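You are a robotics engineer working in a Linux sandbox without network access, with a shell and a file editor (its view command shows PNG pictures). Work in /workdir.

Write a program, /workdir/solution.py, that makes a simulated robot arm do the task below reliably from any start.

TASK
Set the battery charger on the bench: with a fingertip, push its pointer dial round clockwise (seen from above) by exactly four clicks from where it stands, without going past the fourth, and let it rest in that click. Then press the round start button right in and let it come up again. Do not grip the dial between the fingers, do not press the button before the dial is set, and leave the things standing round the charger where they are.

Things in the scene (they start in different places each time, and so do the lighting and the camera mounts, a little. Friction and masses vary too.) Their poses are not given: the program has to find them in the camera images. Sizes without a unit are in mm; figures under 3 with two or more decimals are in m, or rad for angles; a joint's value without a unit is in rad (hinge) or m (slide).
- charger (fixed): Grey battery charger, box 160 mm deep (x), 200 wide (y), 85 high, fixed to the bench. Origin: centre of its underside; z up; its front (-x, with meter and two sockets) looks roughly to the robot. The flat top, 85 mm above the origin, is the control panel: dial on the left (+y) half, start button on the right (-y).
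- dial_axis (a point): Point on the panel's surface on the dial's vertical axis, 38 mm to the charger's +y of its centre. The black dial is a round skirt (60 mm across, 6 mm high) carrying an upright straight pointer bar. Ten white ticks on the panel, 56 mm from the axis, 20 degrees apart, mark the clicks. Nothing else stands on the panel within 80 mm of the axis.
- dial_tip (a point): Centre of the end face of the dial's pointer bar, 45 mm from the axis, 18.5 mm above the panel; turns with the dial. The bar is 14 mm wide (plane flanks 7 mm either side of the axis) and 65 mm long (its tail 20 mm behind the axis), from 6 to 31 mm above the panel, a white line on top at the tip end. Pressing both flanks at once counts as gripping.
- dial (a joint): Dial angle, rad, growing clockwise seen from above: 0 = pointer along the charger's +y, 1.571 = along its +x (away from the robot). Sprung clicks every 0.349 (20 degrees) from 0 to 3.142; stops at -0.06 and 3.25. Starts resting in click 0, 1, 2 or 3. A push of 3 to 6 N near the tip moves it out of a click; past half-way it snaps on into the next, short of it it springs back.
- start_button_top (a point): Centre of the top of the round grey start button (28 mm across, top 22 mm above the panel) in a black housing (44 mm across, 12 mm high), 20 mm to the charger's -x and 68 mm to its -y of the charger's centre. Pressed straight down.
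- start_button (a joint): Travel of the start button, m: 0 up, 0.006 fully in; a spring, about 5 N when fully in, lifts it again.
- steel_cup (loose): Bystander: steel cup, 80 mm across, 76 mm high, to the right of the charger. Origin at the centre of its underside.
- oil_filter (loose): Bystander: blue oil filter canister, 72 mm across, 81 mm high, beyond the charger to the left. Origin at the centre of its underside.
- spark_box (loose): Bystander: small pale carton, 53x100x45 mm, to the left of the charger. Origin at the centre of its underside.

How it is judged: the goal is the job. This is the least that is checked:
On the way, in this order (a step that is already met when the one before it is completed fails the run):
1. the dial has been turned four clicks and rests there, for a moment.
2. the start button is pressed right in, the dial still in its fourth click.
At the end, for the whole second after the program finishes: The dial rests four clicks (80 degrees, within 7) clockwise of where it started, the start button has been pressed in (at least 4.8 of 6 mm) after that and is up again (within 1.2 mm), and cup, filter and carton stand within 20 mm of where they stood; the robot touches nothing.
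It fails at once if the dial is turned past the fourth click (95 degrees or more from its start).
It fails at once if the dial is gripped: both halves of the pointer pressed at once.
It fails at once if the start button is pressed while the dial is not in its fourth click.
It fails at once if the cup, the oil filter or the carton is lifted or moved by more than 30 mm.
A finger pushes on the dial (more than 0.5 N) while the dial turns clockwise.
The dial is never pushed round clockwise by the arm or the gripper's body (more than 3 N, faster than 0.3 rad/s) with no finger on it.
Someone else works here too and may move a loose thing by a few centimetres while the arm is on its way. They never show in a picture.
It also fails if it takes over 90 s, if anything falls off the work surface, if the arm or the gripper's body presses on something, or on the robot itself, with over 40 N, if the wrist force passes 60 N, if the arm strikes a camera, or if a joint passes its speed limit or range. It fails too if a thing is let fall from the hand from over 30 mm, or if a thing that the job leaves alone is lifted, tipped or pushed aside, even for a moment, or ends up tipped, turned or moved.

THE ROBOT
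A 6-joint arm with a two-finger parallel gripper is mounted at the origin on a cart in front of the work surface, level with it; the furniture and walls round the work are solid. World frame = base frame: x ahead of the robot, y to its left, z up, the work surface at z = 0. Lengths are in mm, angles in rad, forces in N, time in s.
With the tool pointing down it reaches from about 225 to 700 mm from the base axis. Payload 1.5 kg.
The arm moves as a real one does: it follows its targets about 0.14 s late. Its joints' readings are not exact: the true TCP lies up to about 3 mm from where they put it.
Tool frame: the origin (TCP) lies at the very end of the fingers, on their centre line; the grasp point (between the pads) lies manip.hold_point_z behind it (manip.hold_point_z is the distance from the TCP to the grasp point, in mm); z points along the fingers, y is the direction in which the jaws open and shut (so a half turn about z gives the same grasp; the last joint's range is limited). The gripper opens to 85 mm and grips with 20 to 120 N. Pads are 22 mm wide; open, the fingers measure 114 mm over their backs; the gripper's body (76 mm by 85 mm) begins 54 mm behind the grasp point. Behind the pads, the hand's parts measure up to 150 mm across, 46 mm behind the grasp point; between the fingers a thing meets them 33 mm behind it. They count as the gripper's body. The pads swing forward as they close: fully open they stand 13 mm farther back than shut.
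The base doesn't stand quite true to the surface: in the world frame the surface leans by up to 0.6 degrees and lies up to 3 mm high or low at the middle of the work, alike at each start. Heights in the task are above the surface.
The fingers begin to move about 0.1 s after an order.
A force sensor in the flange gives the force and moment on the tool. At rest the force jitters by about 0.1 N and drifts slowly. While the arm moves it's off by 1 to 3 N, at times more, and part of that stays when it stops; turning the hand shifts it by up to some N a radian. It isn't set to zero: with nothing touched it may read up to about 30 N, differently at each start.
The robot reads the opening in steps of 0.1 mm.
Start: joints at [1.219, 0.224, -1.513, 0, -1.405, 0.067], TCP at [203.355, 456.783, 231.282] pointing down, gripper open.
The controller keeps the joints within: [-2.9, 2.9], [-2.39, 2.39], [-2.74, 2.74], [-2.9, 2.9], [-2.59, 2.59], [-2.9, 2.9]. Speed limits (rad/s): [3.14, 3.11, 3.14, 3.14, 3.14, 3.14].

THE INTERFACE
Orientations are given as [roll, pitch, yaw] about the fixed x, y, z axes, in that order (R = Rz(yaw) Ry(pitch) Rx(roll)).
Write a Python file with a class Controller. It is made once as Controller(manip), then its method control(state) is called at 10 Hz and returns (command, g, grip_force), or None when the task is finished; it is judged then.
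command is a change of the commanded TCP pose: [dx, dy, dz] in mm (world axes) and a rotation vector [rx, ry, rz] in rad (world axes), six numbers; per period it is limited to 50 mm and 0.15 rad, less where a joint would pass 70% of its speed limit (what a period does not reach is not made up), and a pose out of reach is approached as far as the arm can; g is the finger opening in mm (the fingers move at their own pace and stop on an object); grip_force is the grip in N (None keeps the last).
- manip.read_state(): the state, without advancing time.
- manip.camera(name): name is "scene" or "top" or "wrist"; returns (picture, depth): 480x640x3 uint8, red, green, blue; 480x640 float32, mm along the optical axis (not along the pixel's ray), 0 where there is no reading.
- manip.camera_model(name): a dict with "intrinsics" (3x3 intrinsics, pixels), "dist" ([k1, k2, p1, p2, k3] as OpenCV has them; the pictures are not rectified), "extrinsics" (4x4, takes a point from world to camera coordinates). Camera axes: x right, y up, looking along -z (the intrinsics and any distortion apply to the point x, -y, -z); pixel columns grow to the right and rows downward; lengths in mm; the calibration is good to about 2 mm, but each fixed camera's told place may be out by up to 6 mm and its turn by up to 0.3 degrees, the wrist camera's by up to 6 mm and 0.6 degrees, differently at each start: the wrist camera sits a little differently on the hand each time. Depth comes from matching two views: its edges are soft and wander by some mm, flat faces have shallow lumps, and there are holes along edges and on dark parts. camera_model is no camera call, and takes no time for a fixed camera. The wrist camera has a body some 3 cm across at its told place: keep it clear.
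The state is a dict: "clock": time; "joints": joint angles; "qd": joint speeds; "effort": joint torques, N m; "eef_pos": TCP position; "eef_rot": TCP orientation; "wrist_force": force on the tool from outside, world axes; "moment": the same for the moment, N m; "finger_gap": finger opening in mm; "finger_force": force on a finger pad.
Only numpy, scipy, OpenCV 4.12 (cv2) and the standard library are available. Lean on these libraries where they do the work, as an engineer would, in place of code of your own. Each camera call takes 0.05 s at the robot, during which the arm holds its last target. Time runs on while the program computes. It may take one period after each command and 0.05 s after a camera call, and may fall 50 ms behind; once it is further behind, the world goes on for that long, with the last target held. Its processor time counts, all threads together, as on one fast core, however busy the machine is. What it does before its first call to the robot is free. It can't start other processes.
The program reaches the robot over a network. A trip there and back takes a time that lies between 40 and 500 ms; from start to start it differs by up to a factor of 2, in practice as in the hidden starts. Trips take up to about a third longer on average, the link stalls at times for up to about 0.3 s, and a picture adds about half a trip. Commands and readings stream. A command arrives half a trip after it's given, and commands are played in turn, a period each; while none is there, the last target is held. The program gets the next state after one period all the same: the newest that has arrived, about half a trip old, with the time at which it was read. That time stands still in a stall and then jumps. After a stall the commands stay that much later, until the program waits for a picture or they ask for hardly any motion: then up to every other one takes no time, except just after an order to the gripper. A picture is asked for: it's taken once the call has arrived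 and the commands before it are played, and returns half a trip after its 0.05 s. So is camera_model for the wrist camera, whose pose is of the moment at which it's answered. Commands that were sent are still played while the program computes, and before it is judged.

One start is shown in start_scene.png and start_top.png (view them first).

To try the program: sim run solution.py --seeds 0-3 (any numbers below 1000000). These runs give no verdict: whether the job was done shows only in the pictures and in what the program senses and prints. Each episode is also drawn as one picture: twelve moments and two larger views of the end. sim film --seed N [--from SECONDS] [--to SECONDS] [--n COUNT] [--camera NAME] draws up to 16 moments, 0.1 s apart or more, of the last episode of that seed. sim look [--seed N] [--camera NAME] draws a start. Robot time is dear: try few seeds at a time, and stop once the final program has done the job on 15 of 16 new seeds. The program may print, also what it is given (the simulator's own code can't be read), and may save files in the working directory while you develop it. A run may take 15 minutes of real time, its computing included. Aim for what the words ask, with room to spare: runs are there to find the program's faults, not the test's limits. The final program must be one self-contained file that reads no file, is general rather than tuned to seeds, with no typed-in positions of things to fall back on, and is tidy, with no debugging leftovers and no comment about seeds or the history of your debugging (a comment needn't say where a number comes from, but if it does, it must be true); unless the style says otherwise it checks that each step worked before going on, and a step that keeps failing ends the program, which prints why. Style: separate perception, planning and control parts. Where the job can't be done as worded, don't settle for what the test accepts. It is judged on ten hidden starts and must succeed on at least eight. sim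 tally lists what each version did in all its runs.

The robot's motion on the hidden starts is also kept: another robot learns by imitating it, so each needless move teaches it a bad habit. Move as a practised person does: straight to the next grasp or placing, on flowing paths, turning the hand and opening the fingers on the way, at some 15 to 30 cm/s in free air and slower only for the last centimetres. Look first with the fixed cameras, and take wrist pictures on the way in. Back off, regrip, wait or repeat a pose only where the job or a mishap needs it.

View /workdir/start_scene.png

View /workdir/start_top.png

```bash
cd /workdir; ls -la; sim --help; sim run --help; sim look --help; sim film --help; nproc; python3 -V
```

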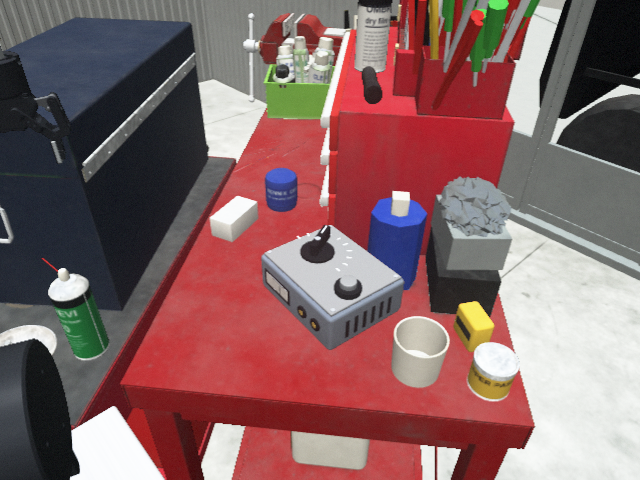

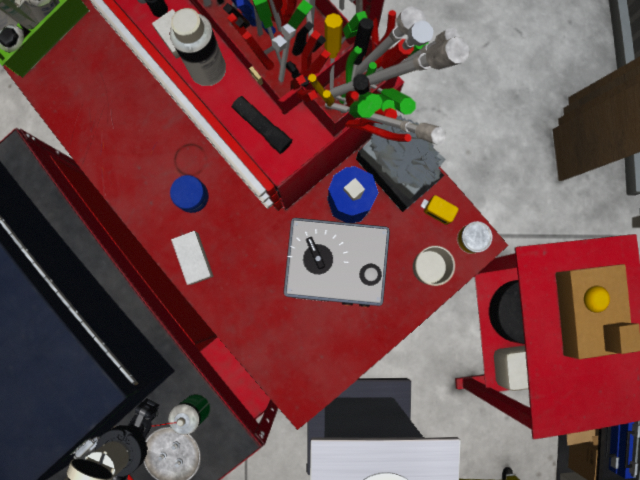

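```text
total 928
drwxr-xr-x  3 agent agent   4096 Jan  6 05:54 .
drwxr-xr-x 23 root  root    4096 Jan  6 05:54 ..
drwxr-xr-x  2 agent agent   4096 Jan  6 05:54 pics
-rw-r--r--  1 agent agent 494115 Jan  1  1970 start_scene.png
-rw-r--r--  1 agent agent 438291 Jan  1  1970 start_top.png
usage: sim [-h] {run,look,film,tally} ...

positional arguments:
  {run,look,film,tally}

options:
  -h, --help            show this help message and exit
usage: sim run [-h] [--seeds SEEDS] [--film] program

positional arguments:
  program

options:
  -h, --help     show this help message and exit
  --seeds SEEDS
  --film
usage: sim look [-h] [--seed SEED] [--camera CAMERA]

options:
  -h, --help       show this help message and exit
  --seed SEED
  --camera CAMERA
usage: sim film [-h] [--seed SEED] [--from START] [--to STOP] [--n N]
                [--camera CAMERA]

options:
  -h, --help       show this help message and exit
  --seed SEED
  --from START
  --to STOP
  --n N
  --camera CAMERA
4
Python 3.13.15
```

```bash
cd /workdir; mkdir -p data; cat > probe.py <<'E'
import numpy as np, pickle, time, os
class Controller:
    def __init__(s,m):
        s.m=m; print([a for a in dir(m) if not a.startswith('_')], m.hold_point_z)
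    def control(s,st):
        d={'st':st}
        for c in ('top','scene','wrist'):
            d[c]=(*s.m.camera(c),s.m.camera_model(c)); print(c,s.m.read_state()['clock'])
        print(st)
        n=len(os.listdir('data'))
        pickle.dump(d,open(f'data/p{n}_{os.getpid()}.pkl','wb'))
        for c in ('top','scene','wrist'): print(c,d[c][2], np.linalg.inv(d[c][2]['extrinsics']))
        return None
E
sim run probe.py --seeds 0-5; ls data pics
```

```text
seed 0: ran (2.43 s)
  peaks (forces smoothed over 0.04 s; joint_speed as a share of its limit): {'wrist_N': 0.03, 'joint_speed': 0.0}
  printed:
    ['Unreachable', 'camera', 'camera_model', 'hold_point_z', 'read_state'] 18.700000000000003
    top 0.2167
    scene 0.5667
    wrist 1.0583
    {'clock': 0.0, 'joints': array([ 1.21860416e+00,  2.24358635e-01, -1.51387039e+00,  1.15387867e-04,
           -1.40460106e+00,  6.65948314e-02]), 'qd': array([ 0.00068263, -0.00034395, -0.00177512, -0.00047069, -0.00118574,
           -0.00043416]), 'effort': array([-1.16953793e-01, -1.82216822e+01,  1.26906715e+01, -5.90229246e-01,
            4.04019493e-03,  1.34816756e-03]), 'eef_pos': array([203.22571563, 456.54068151, 230.71687066]), 'eef_rot': array([-3.14156148e+00,  1.24226007e-03,  1.15199019e+00]), 'wrist_force': array([  3.30312194,   6.04017181, -10.09761254]), 'moment': array([ 0.14336208, -0.18932467, -0.06534062]), 'finger_force': 0.0, 'finger_gap': 85.37400000000001}
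    top {'intrinsics': array([[672.49955277,   0.        , 306.74499295],
           [  0.        , 672.49955277, 236.48588214],
           [  0.        ,   0.        ,   1.        ]]), 'dist': array([-0.23607987,  0.        ,  0.        ,  0.        ,  0.        ]), 'extrinsics': array([[ 2.68887432e-03, -9.99990794e-01,  3.34404258e-03,
             1.82637859e+02],
           [ 9.96368684e-01,  2.96368899e-03,  8.50920789e-02,
            -5.75319574e+02],
           [-8.51012062e-02,  3.10309740e-03,  9.96367480e-01,
            -1.35664080e+03],
           [ 0.00000000e+00,  0.00000000e+00,  0.00000000e+00,
             1.00000000e+00]])} [[ 2.68887432e-03  9.96368684e-01 -8.51012062e-02  4.57287548e+02]
     [-9.99990794e-01  2.96368899e-03  3.10309740e-03  1.88551035e+02]
     [ 3.34404258e-03  8.50920789e-02  9.96367480e-01  1.40005716e+03]
     [ 0.00000000e+00  0.00000000e+00  0.00000000e+00  1.00000000e+00]]
    scene {'intrinsics': array([[488.48969419,   0.        , 323.03215781],
           [  0.        , 488.48969419, 242.64283594],
           [  0.        ,   0.        ,   1.        ]]), 'dist': array([0.00214827, 0.        , 0.        , 0.        , 0.        ]), 'extrinsics': array([[ 7.22937760e-01, -6.90208310e-01, -3.12007134e-02,
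            -2.83532772e+02],
           [ 4.20574034e-01,  4.03791025e-01,  8.12447100e-01,
            -3.63045757e+02],
           [-5.48159172e-01, -6.00470897e-01,  5.82199472e-01,
            -5.28291670e+02],
           [ 0.00000000e+00,  0.00000000e+00,  0.00000000e+00,
             1.00000000e+00]])} [[ 7.22937760e-01  4.20574034e-01 -5.48159172e-01  6.80762410e+01]
     [-6.90208310e-01  4.03791025e-01 -6.00470897e-01 -3.66325830e+02]
     [-3.12007134e-02  8.12447100e-01  5.82199472e-01  5.93680180e+02]
     [ 0.00000000e+00  0.00000000e+00  0.00000000e+00  1.00000000e+00]]
    wrist {'intrinsics': array([[336.71806605,   0.        , 326.22007996],
           [  0.        , 336.71806605, 236.54129786],
           [  0.        ,   0.        ,   1.        ]]), 'dist': array([-0.05015502,  0.        ,  0.        ,  0.        ,  0.        ]), 'extrinsics': array([[ 9.12998099e-01, -4.07962048e-01,  1.19934563e-03,
             1.83536096e+01],
           [ 3.89996105e-01,  8.71920843e-01, -2.96069386e-01,
            -4.38321350e+02],
           [ 1.19739339e-01,  2.70778526e-01,  9.55165682e-01,
            -5.25720259e+02],
           [ 0.00000000e+00,  0.00000000e+00,  0.00000000e+00,
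             1.00000000e+00]])} [[ 9.12998099e-01  3.89996105e-01  1.19739339e-01  2.17136205e+02]
     [-4.07962048e-01  8.71920843e-01  2.70778526e-01  5.32022854e+02]
     [ 1.19934563e-03 -2.96069386e-01  9.55165682e-01  3.72354404e+02]
     [ 0.00000000e+00  0.00000000e+00  0.00000000e+00  1.00000000e+00]]
seed 1: ran (2.43 s)
  peaks (forces smoothed over 0.04 s; joint_speed as a share of its limit): {'wrist_N': 0.03, 'joint_speed': 0.0}
  printed:
    ['Unreachable', 'camera', 'camera_model', 'hold_point_z', 'read_state'] 18.700000000000003
    top 0.2167
    scene 0.5167
    wrist 1.0333
    {'clock': 0.0, 'joints': array([ 1.21860666e+00,  2.24360932e-01, -1.51387389e+00,  1.12893877e-04,
           -1.40460035e+00,  6.66014587e-02]), 'qd': array([-0.00043448,  0.00044353, -0.00153686,  0.00013441,  0.00192282,
            0.00097537]), 'effort': array([-1.16194555e-01, -1.82262733e+01,  1.26924044e+01, -5.89709299e-01,
            7.90909998e-03,  3.20809166e-03]), 'eef_pos': array([203.22488392, 456.53984143, 230.71437376]), 'eef_rot': array([-3.14156428e+00,  1.24716791e-03,  1.15198648e+00]), 'wrist_force': array([ 0.8142705 , -5.9781774 , -2.60973922]), 'moment': array([-0.05429331,  0.03050397, -0.07157837]), 'finger_force': 0.0, 'finger_gap': 85.37400000000001}
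    top {'intrinsics': array([[672.49955277,   0.        , 306.74499295],
           [  0.        , 672.49955277, 236.48588214],
           [  0.        ,   0.        ,   1.        ]]), 'dist': array([-0.23607987,  0.        ,  0.        ,  0.        ,  0.        ]), 'extrinsics': array([[-1.92364718e-02, -9.99790168e-01,  7.04115253e-03,
             1.76780880e+02],
           [ 9.97980066e-01, -1.87742250e-02,  6.06903281e-02,
            -5.37469982e+02],
           [-6.05454011e-02,  8.19439765e-03,  9.98131808e-01,
            -1.36677156e+03],
           [ 0.00000000e+00,  0.00000000e+00,  0.00000000e+00,
             1.00000000e+00]])} [[-1.92364718e-02  9.97980066e-01 -6.05454011e-02  4.57033237e+02]
     [-9.99790168e-01 -1.87742250e-02  8.19439765e-03  1.77853073e+02]
     [ 7.04115253e-03  6.06903281e-02  9.98131808e-01  1.39559265e+03]
     [ 0.00000000e+00  0.00000000e+00  0.00000000e+00  1.00000000e+00]]
    scene {'intrinsics': array([[488.48969419,   0.        , 323.03215781],
           [  0.        , 488.48969419, 242.64283594],
           [  0.        ,   0.        ,   1.        ]]), 'dist': array([0.00214827, 0.        , 0.        , 0.        , 0.        ]), 'extrinsics': array([[ 7.25685247e-01, -6.87992010e-01, -6.92223374e-03,
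            -2.96400511e+02],
           [ 4.01614158e-01,  4.15405557e-01,  8.16176630e-01,
            -3.75918732e+02],
           [-5.58647465e-01, -5.95067406e-01,  5.77761016e-01,
            -5.04437408e+02],
           [ 0.00000000e+00,  0.00000000e+00,  0.00000000e+00,
             1.00000000e+00]])} [[ 7.25685247e-01  4.01614158e-01 -5.58647465e-01  8.42650838e+01]
     [-6.87992010e-01  4.15405557e-01 -5.95067406e-01 -3.47936713e+02]
     [-6.92223374e-03  8.16176630e-01  5.77761016e-01  5.96208600e+02]
     [ 0.00000000e+00  0.00000000e+00  0.00000000e+00  1.00000000e+00]]
    wrist {'intrinsics': array([[336.71806605,   0.        , 326.22007996],
           [  0.        , 336.71806605, 236.54129786],
           [  0.        ,   0.        ,   1.        ]]), 'dist': array([-0.05015502,  0.        ,  0.        ,  0.        ,  0.        ]), 'extrinsics': array([[ 9.12998034e-01, -4.07962194e-01,  1.19943040e-03,
             1.83590882e+01],
           [ 3.89996263e-01,  8.71920762e-01, -2.96069417e-01,
            -4.38322831e+02],
           [ 1.19739321e-01,  2.70778569e-01,  9.55165672e-01,
            -5.25716721e+02],
           [ 0.00000000e+00,  0.00000000e+00,  0.00000000e+00,
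             1.00000000e+00]])} [[ 9.12998034e-01  3.89996263e-01  1.19739321e-01  2.17131418e+02]
     [-4.07962194e-01  8.71920762e-01  2.70778569e-01  5.32025412e+02]
     [ 1.19943040e-03 -2.96069417e-01  9.55165672e-01  3.72350559e+02]
     [ 0.00000000e+00  0.00000000e+00  0.00000000e+00  1.00000000e+00]]
seed 2: ran (2.33 s)
  peaks (forces smoothed over 0.04 s; joint_speed as a share of its limit): {'wrist_N': 0.03, 'joint_speed': 0.0}
  printed:
    ['Unreachable', 'camera', 'camera_model', 'hold_point_z', 'read_state'] 18.700000000000003
    top 0.1917
    scene 0.4917
    wrist 0.95
    {'clock': 0.0, 'joints': array([ 1.21861003e+00,  2.24361017e-01, -1.51387227e+00,  1.15154219e-04,
           -1.40460308e+00,  6.66034688e-02]), 'qd': array([-0.00063593, -0.00056506,  0.0008699 ,  0.00078449,  0.00114007,
           -0.001622  ]), 'effort': array([-1.16941215e-01, -1.82293595e+01,  1.26905347e+01, -5.90299043e-01,
            4.35788394e-03, -2.57429407e-03]), 'eef_pos': array([203.22261305, 456.5405299 , 230.71490521]), 'eef_rot': array([-3.14156214e+00,  1.24851395e-03,  1.15198746e+00]), 'wrist_force': array([-0.24972335, -2.09725637, -8.72402088]), 'moment': array([ 0.08301011,  0.11566969, -0.02880437]), 'finger_force': 0.0, 'finger_gap': 85.37400000000001}
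    top {'intrinsics': array([[672.49955277,   0.        , 306.74499295],
           [  0.        , 672.49955277, 236.48588214],
           [  0.        ,   0.        ,   1.        ]]), 'dist': array([-0.23607987,  0.        ,  0.        ,  0.        ,  0.        ]), 'extrinsics': array([[-2.93884122e-02, -9.99561438e-01, -3.64038423e-03,
             1.88521217e+02],
           [ 9.96189986e-01, -2.95880641e-02,  8.20369315e-02,
            -5.53638839e+02],
           [-8.21086652e-02, -1.21557916e-03,  9.96622641e-01,
            -1.38313323e+03],
           [ 0.00000000e+00,  0.00000000e+00,  0.00000000e+00,
             1.00000000e+00]])} [[-2.93884122e-02  9.96189986e-01 -8.21086652e-02  4.43502584e+02]
     [-9.99561438e-01 -2.95880641e-02 -1.21557916e-03  1.70376130e+02]
     [-3.64038423e-03  8.20369315e-02  9.96622641e-01  1.42456701e+03]
     [ 0.00000000e+00  0.00000000e+00  0.00000000e+00  1.00000000e+00]]
    scene {'intrinsics': array([[488.48969419,   0.        , 323.03215781],
           [  0.        , 488.48969419, 242.64283594],
           [  0.        ,   0.        ,   1.        ]]), 'dist': array([0.00214827, 0.        , 0.        , 0.        , 0.        ]), 'extrinsics': array([[ 7.29930358e-01, -6.83520722e-01, -1.04699554e-03,
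            -2.96284746e+02],
           [ 4.02386610e-01,  4.28468606e-01,  8.09011539e-01,
            -3.55729191e+02],
           [-5.52527546e-01, -5.90943379e-01,  5.87791829e-01,
            -5.35607410e+02],
           [ 0.00000000e+00,  0.00000000e+00,  0.00000000e+00,
             1.00000000e+00]])} [[ 7.29930358e-01  4.02386610e-01 -5.52527546e-01  6.34700459e+01]
     [-6.83520722e-01  4.28468606e-01 -5.90943379e-01 -3.66611625e+02]
     [-1.04699554e-03  8.09011539e-01  5.87791829e-01  6.02304470e+02]
     [ 0.00000000e+00  0.00000000e+00  0.00000000e+00  1.00000000e+00]]
    wrist {'intrinsics': array([[336.71806605,   0.        , 326.22007996],
           [  0.        , 336.71806605, 236.54129786],
           [  0.        ,   0.        ,   1.        ]]), 'dist': array([-0.05015502,  0.        ,  0.        ,  0.        ,  0.        ]), 'extrinsics': array([[ 9.12998098e-01, -4.07962049e-01,  1.19950875e-03,
             1.83602753e+01],
           [ 3.89996148e-01,  8.71920819e-01, -2.96069402e-01,
            -4.38324742e+02],
           [ 1.19739203e-01,  2.70778605e-01,  9.55165677e-01,
            -5.25715307e+02],
           [ 0.00000000e+00,  0.00000000e+00,  0.00000000e+00,
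             1.00000000e+00]])} [[ 9.12998098e-01  3.89996148e-01  1.19739203e-01  2.17130797e+02]
     [-4.07962049e-01  8.71920819e-01  2.70778605e-01  5.32027221e+02]
     [ 1.19950875e-03 -2.96069402e-01  9.55165677e-01  3.72348650e+02]
     [ 0.00000000e+00  0.00000000e+00  0.00000000e+00  1.00000000e+00]]
seed 3: ran (2.68 s)
  peaks (forces smoothed over 0.04 s; joint_speed as a share of its limit): {'wrist_N': 0.03, 'joint_speed': 0.0}
  printed:
    ['Unreachable', 'camera', 'camera_model', 'hold_point_z', 'read_state'] 18.700000000000003
    top 0.275
    scene 0.65
    wrist 1.25
    {'clock': 0.0, 'joints': array([ 1.21860760e+00,  2.24360566e-01, -1.51387478e+00,  1.14869482e-04,
           -1.40459698e+00,  6.66001385e-02]), 'qd': array([-9.01967942e-04,  9.65900702e-04,  1.94059206e-05,  1.10606060e-03,
           -1.57896823e-04, -1.24264042e-03]), 'effort': array([-1.19871563e-01, -1.82345446e+01,  1.26897460e+01, -5.86371095e-01,
            6.01003998e-03, -5.54380948e-04]), 'eef_pos': array([203.22413058, 456.54089538, 230.7140917 ]), 'eef_rot': array([-3.14156214e+00,  1.24445767e-03,  1.15198841e+00]), 'wrist_force': array([2.91785229, 0.13940585, 0.56769703]), 'moment': array([-0.00196724, -0.03891075, -0.01303157]), 'finger_force': 0.0, 'finger_gap': 85.37400000000001}
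    top {'intrinsics': array([[672.49955277,   0.        , 306.74499295],
           [  0.        , 672.49955277, 236.48588214],
           [  0.        ,   0.        ,   1.        ]]), 'dist': array([-0.23607987,  0.        ,  0.        ,  0.        ,  0.        ]), 'extrinsics': array([[-1.25104847e-02, -9.99920157e-01, -1.77954269e-03,
             1.78192616e+02],
           [ 9.97591532e-01, -1.26027386e-02,  6.82078200e-02,
            -5.52284167e+02],
           [-6.82248012e-02, -9.21943833e-04,  9.97669548e-01,
            -1.38462023e+03],
           [ 0.00000000e+00,  0.00000000e+00,  0.00000000e+00,
             1.00000000e+00]])} [[-1.25104847e-02  9.97591532e-01 -6.82248012e-02  4.58717844e+02]
     [-9.99920157e-01 -1.26027386e-02 -9.21943833e-04  1.69941554e+02]
     [-1.77954269e-03  6.82078200e-02  9.97669548e-01  1.41938064e+03]
     [ 0.00000000e+00  0.00000000e+00  0.00000000e+00  1.00000000e+00]]
    scene {'intrinsics': array([[488.48969419,   0.        , 323.03215781],
           [  0.        , 488.48969419, 242.64283594],
           [  0.        ,   0.        ,   1.        ]]), 'dist': array([0.00214827, 0.        , 0.        , 0.        , 0.        ]), 'extrinsics': array([[ 7.54717760e-01, -6.55787963e-01,  1.85270328e-02,
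            -2.99127738e+02],
           [ 3.68072713e-01,  4.46637921e-01,  8.15498035e-01,
            -3.62950303e+02],
           [-5.43068671e-01, -6.08651555e-01,  5.78463226e-01,
            -5.27184293e+02],
           [ 0.00000000e+00,  0.00000000e+00,  0.00000000e+00,
             1.00000000e+00]])} [[ 7.54717760e-01  3.68072713e-01 -5.43068671e-01  7.30518457e+01]
     [-6.55787963e-01  4.46637921e-01 -6.08651555e-01 -3.54928541e+02]
     [ 1.85270328e-02  8.15498035e-01  5.78463226e-01  6.06483935e+02]
     [ 0.00000000e+00  0.00000000e+00  0.00000000e+00  1.00000000e+00]]
    wrist {'intrinsics': array([[336.71806605,   0.        , 326.22007996],
           [  0.        , 336.71806605, 236.54129786],
           [  0.        ,   0.        ,   1.        ]]), 'dist': array([-0.05015502,  0.        ,  0.        ,  0.        ,  0.        ]), 'extrinsics': array([[ 9.12998014e-01, -4.07962237e-01,  1.19951676e-03,
             1.83552072e+01],
           [ 3.89996292e-01,  8.71920651e-01, -2.96069705e-01,
            -4.38323942e+02],
           [ 1.19739376e-01,  2.70778860e-01,  9.55165583e-01,
            -5.25718263e+02],
           [ 0.00000000e+00,  0.00000000e+00,  0.00000000e+00,
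             1.00000000e+00]])} [[ 9.12998014e-01  3.89996292e-01  1.19739376e-01  2.17135621e+02]
     [-4.07962237e-01  8.71920651e-01  2.70778860e-01  5.32025321e+02]
     [ 1.19951676e-03 -2.96069705e-01  9.55165583e-01  3.72351533e+02]
     [ 0.00000000e+00  0.00000000e+00  0.00000000e+00  1.00000000e+00]]
seed 4: ran (2.35 s)
  peaks (forces smoothed over 0.04 s; joint_speed as a share of its limit): {'wrist_N': 0.03, 'joint_speed': 0.0}
  printed:
    ['Unreachable', 'camera', 'camera_model', 'hold_point_z', 'read_state'] 18.700000000000003
    top 0.2167
    scene 0.5083
    wrist 0.975
    {'clock': 0.0, 'joints': array([ 1.21860725e+00,  2.24361037e-01, -1.51387298e+00,  1.16878516e-04,
           -1.40459983e+00,  6.65999677e-02]), 'qd': array([-3.01736684e-04,  5.41298007e-04, -6.16870610e-04, -5.19437643e-04,
           -5.84369868e-04, -4.98977286e-05]), 'effort': array([-1.17551803e-01, -1.82320760e+01,  1.26897303e+01, -5.88910619e-01,
            1.22675987e-03, -1.96820470e-03]), 'eef_pos': array([203.22363919, 456.54082084, 230.71451962]), 'eef_rot': array([-3.14156027e+00,  1.24611124e-03,  1.15198790e+00]), 'wrist_force': array([-7.43327943, -0.75919245, -2.16942638]), 'moment': array([ 0.00278303,  0.22856104, -0.07411556]), 'finger_force': 0.0, 'finger_gap': 85.37400000000001}
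    top {'intrinsics': array([[672.49955277,   0.        , 306.74499295],
           [  0.        , 672.49955277, 236.48588214],
           [  0.        ,   0.        ,   1.        ]]), 'dist': array([-0.23607987,  0.        ,  0.        ,  0.        ,  0.        ]), 'extrinsics': array([[-3.23094082e-02, -9.99457572e-01,  6.37676437e-03,
             1.82898641e+02],
           [ 9.95566917e-01, -3.16184616e-02,  8.85820906e-02,
            -5.74577427e+02],
           [-8.83324177e-02,  9.21053057e-03,  9.96048468e-01,
            -1.34770223e+03],
           [ 0.00000000e+00,  0.00000000e+00,  0.00000000e+00,
             1.00000000e+00]])} [[-3.23094082e-02  9.95566917e-01 -8.83324177e-02  4.58893828e+02]
     [-9.99457572e-01 -3.16184616e-02  9.21053057e-03  1.77045230e+02]
     [ 6.37676437e-03  8.85820906e-02  9.96048468e-01  1.39210771e+03]
     [ 0.00000000e+00  0.00000000e+00  0.00000000e+00  1.00000000e+00]]
    scene {'intrinsics': array([[488.48969419,   0.        , 323.03215781],
           [  0.        , 488.48969419, 242.64283594],
           [  0.        ,   0.        ,   1.        ]]), 'dist': array([0.00214827, 0.        , 0.        , 0.        , 0.        ]), 'extrinsics': array([[ 7.22605697e-01, -6.91260447e-01, -1.55579492e-05,
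            -2.94554616e+02],
           [ 4.20817244e-01,  4.39881374e-01,  7.93358194e-01,
            -3.72216398e+02],
           [-5.48410296e-01, -5.73291698e-01,  6.08755103e-01,
            -5.29512182e+02],
           [ 0.00000000e+00,  0.00000000e+00,  0.00000000e+00,
             1.00000000e+00]])} [[ 7.22605697e-01  4.20817244e-01 -5.48410296e-01  7.90919899e+01]
     [-6.91260447e-01  4.39881374e-01 -5.73291698e-01 -3.43447833e+02]
     [-1.55579492e-05  7.93358194e-01  6.08755103e-01  6.17639590e+02]
     [ 0.00000000e+00  0.00000000e+00  0.00000000e+00  1.00000000e+00]]
    wrist {'intrinsics': array([[336.71806605,   0.        , 326.22007996],
           [  0.        , 336.71806605, 236.54129786],
           [  0.        ,   0.        ,   1.        ]]), 'dist': array([-0.05015502,  0.        ,  0.        ,  0.        ,  0.        ]), 'extrinsics': array([[ 9.12998000e-01, -4.07962269e-01,  1.19964849e-03,
             1.83610582e+01],
           [ 3.89996369e-01,  8.71920647e-01, -2.96069617e-01,
            -4.38321754e+02],
           [ 1.19739234e-01,  2.70778827e-01,  9.55165610e-01,
            -5.25716110e+02],
           [ 0.00000000e+00,  0.00000000e+00,  0.00000000e+00,
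             1.00000000e+00]])} [[ 9.12998000e-01  3.89996369e-01  1.19739234e-01  2.17129128e+02]
     [-4.07962269e-01  8.71920647e-01  2.70778827e-01  5.32025198e+02]
     [ 1.19964849e-03 -2.96069617e-01  9.55165610e-01  3.72350168e+02]
     [ 0.00000000e+00  0.00000000e+00  0.00000000e+00  1.00000000e+00]]
seed 5: ran (2.82 s, 0.05 s of it while the program computed)
  peaks (forces smoothed over 0.04 s; joint_speed as a share of its limit): {'wrist_N': 0.03, 'joint_speed': 0.0}
  printed:
    ['Unreachable', 'camera', 'camera_model', 'hold_point_z', 'read_state'] 18.700000000000003
    top 0.4583
    scene 0.8417
    wrist 1.4
    {'clock': 0.0, 'joints': array([ 1.21860779e+00,  2.24358380e-01, -1.51387363e+00,  1.11048579e-04,
           -1.40459935e+00,  6.65968194e-02]), 'qd': array([ 0.00031378,  0.00186366, -0.00094495, -0.00124019,  0.00065911,
           -0.00045956]), 'effort': array([-1.17205489e-01, -1.82384929e+01,  1.26862235e+01, -5.87296908e-01,
            2.87068670e-04,  1.57770880e-03]), 'eef_pos': array([203.22506551, 456.54034377, 230.71583474]), 'eef_rot': array([-3.14156583e+00,  1.24325279e-03,  1.15199255e+00]), 'wrist_force': array([ 1.25388508, -7.05776651, -1.42640151]), 'moment': array([-0.43257052, -0.13802631,  0.29203682]), 'finger_force': 0.0, 'finger_gap': 85.37400000000001}
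    top {'intrinsics': array([[672.49955277,   0.        , 306.74499295],
           [  0.        , 672.49955277, 236.48588214],
           [  0.        ,   0.        ,   1.        ]]), 'dist': array([-0.23607987,  0.        ,  0.        ,  0.        ,  0.        ]), 'extrinsics': array([[-2.02376973e-02, -9.99788217e-01,  3.73590081e-03,
             1.80059293e+02],
           [ 9.95307866e-01, -1.97930941e-02,  9.47126434e-02,
            -5.61812271e+02],
           [-9.46186398e-02,  5.63513727e-03,  9.95497644e-01,
            -1.37735190e+03],
           [ 0.00000000e+00,  0.00000000e+00,  0.00000000e+00,
             1.00000000e+00]])} [[-2.02376973e-02  9.95307866e-01 -9.46186398e-02  4.32496994e+02]
     [-9.99788217e-01 -1.97930941e-02  5.63513727e-03  1.76662724e+02]
     [ 3.73590081e-03  9.47126434e-02  9.95497644e-01  1.42368862e+03]
     [ 0.00000000e+00  0.00000000e+00  0.00000000e+00  1.00000000e+00]]
    scene {'intrinsics': array([[488.48969419,   0.        , 323.03215781],
           [  0.        , 488.48969419, 242.64283594],
           [  0.        ,   0.        ,   1.        ]]), 'dist': array([0.00214827, 0.        , 0.        , 0.        , 0.        ]), 'extrinsics': array([[ 7.10715564e-01, -7.03314100e-01, -1.52533356e-02,
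            -2.80787743e+02],
           [ 4.02658545e-01,  3.88925159e-01,  8.28615301e-01,
            -3.91792849e+02],
           [-5.76844418e-01, -5.95051677e-01,  5.59610596e-01,
            -4.92706661e+02],
           [ 0.00000000e+00,  0.00000000e+00,  0.00000000e+00,
             1.00000000e+00]])} [[ 7.10715564e-01  4.02658545e-01 -5.76844418e-01  7.31038706e+01]
     [-7.03314100e-01  3.88925159e-01 -5.95051677e-01 -3.38289807e+02]
     [-1.52533356e-02  8.28615301e-01  5.59610596e-01  5.96086467e+02]
     [ 0.00000000e+00  0.00000000e+00  0.00000000e+00  1.00000000e+00]]
    wrist {'intrinsics': array([[336.71806605,   0.        , 326.22007996],
           [  0.        , 336.71806605, 236.54129786],
           [  0.        ,   0.        ,   1.        ]]), 'dist': array([-0.05015502,  0.        ,  0.        ,  0.        ,  0.        ]), 'extrinsics': array([[ 9.12998108e-01, -4.07962027e-01,  1.19964540e-03,
             1.83564373e+01],
           [ 3.89996182e-01,  8.71920851e-01, -2.96069262e-01,
            -4.38324359e+02],
           [ 1.19739020e-01,  2.70778533e-01,  9.55165720e-01,
            -5.25717394e+02],
           [ 0.00000000e+00,  0.00000000e+00,  0.00000000e+00,
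             1.00000000e+00]])} [[ 9.12998108e-01  3.89996182e-01  1.19739020e-01  2.17134320e+02]
     [-4.07962027e-01  8.71920851e-01  2.70778533e-01  5.32025863e+02]
     [ 1.19964540e-03 -2.96069262e-01  9.55165720e-01  3.72350843e+02]
     [ 0.00000000e+00  0.00000000e+00  0.00000000e+00  1.00000000e+00]]
6 run
data:
p0_871.pkl
p1_868.pkl
p2_874.pkl
p3_873.pkl
p4_906.pkl
p5_909.pkl

pics:
```

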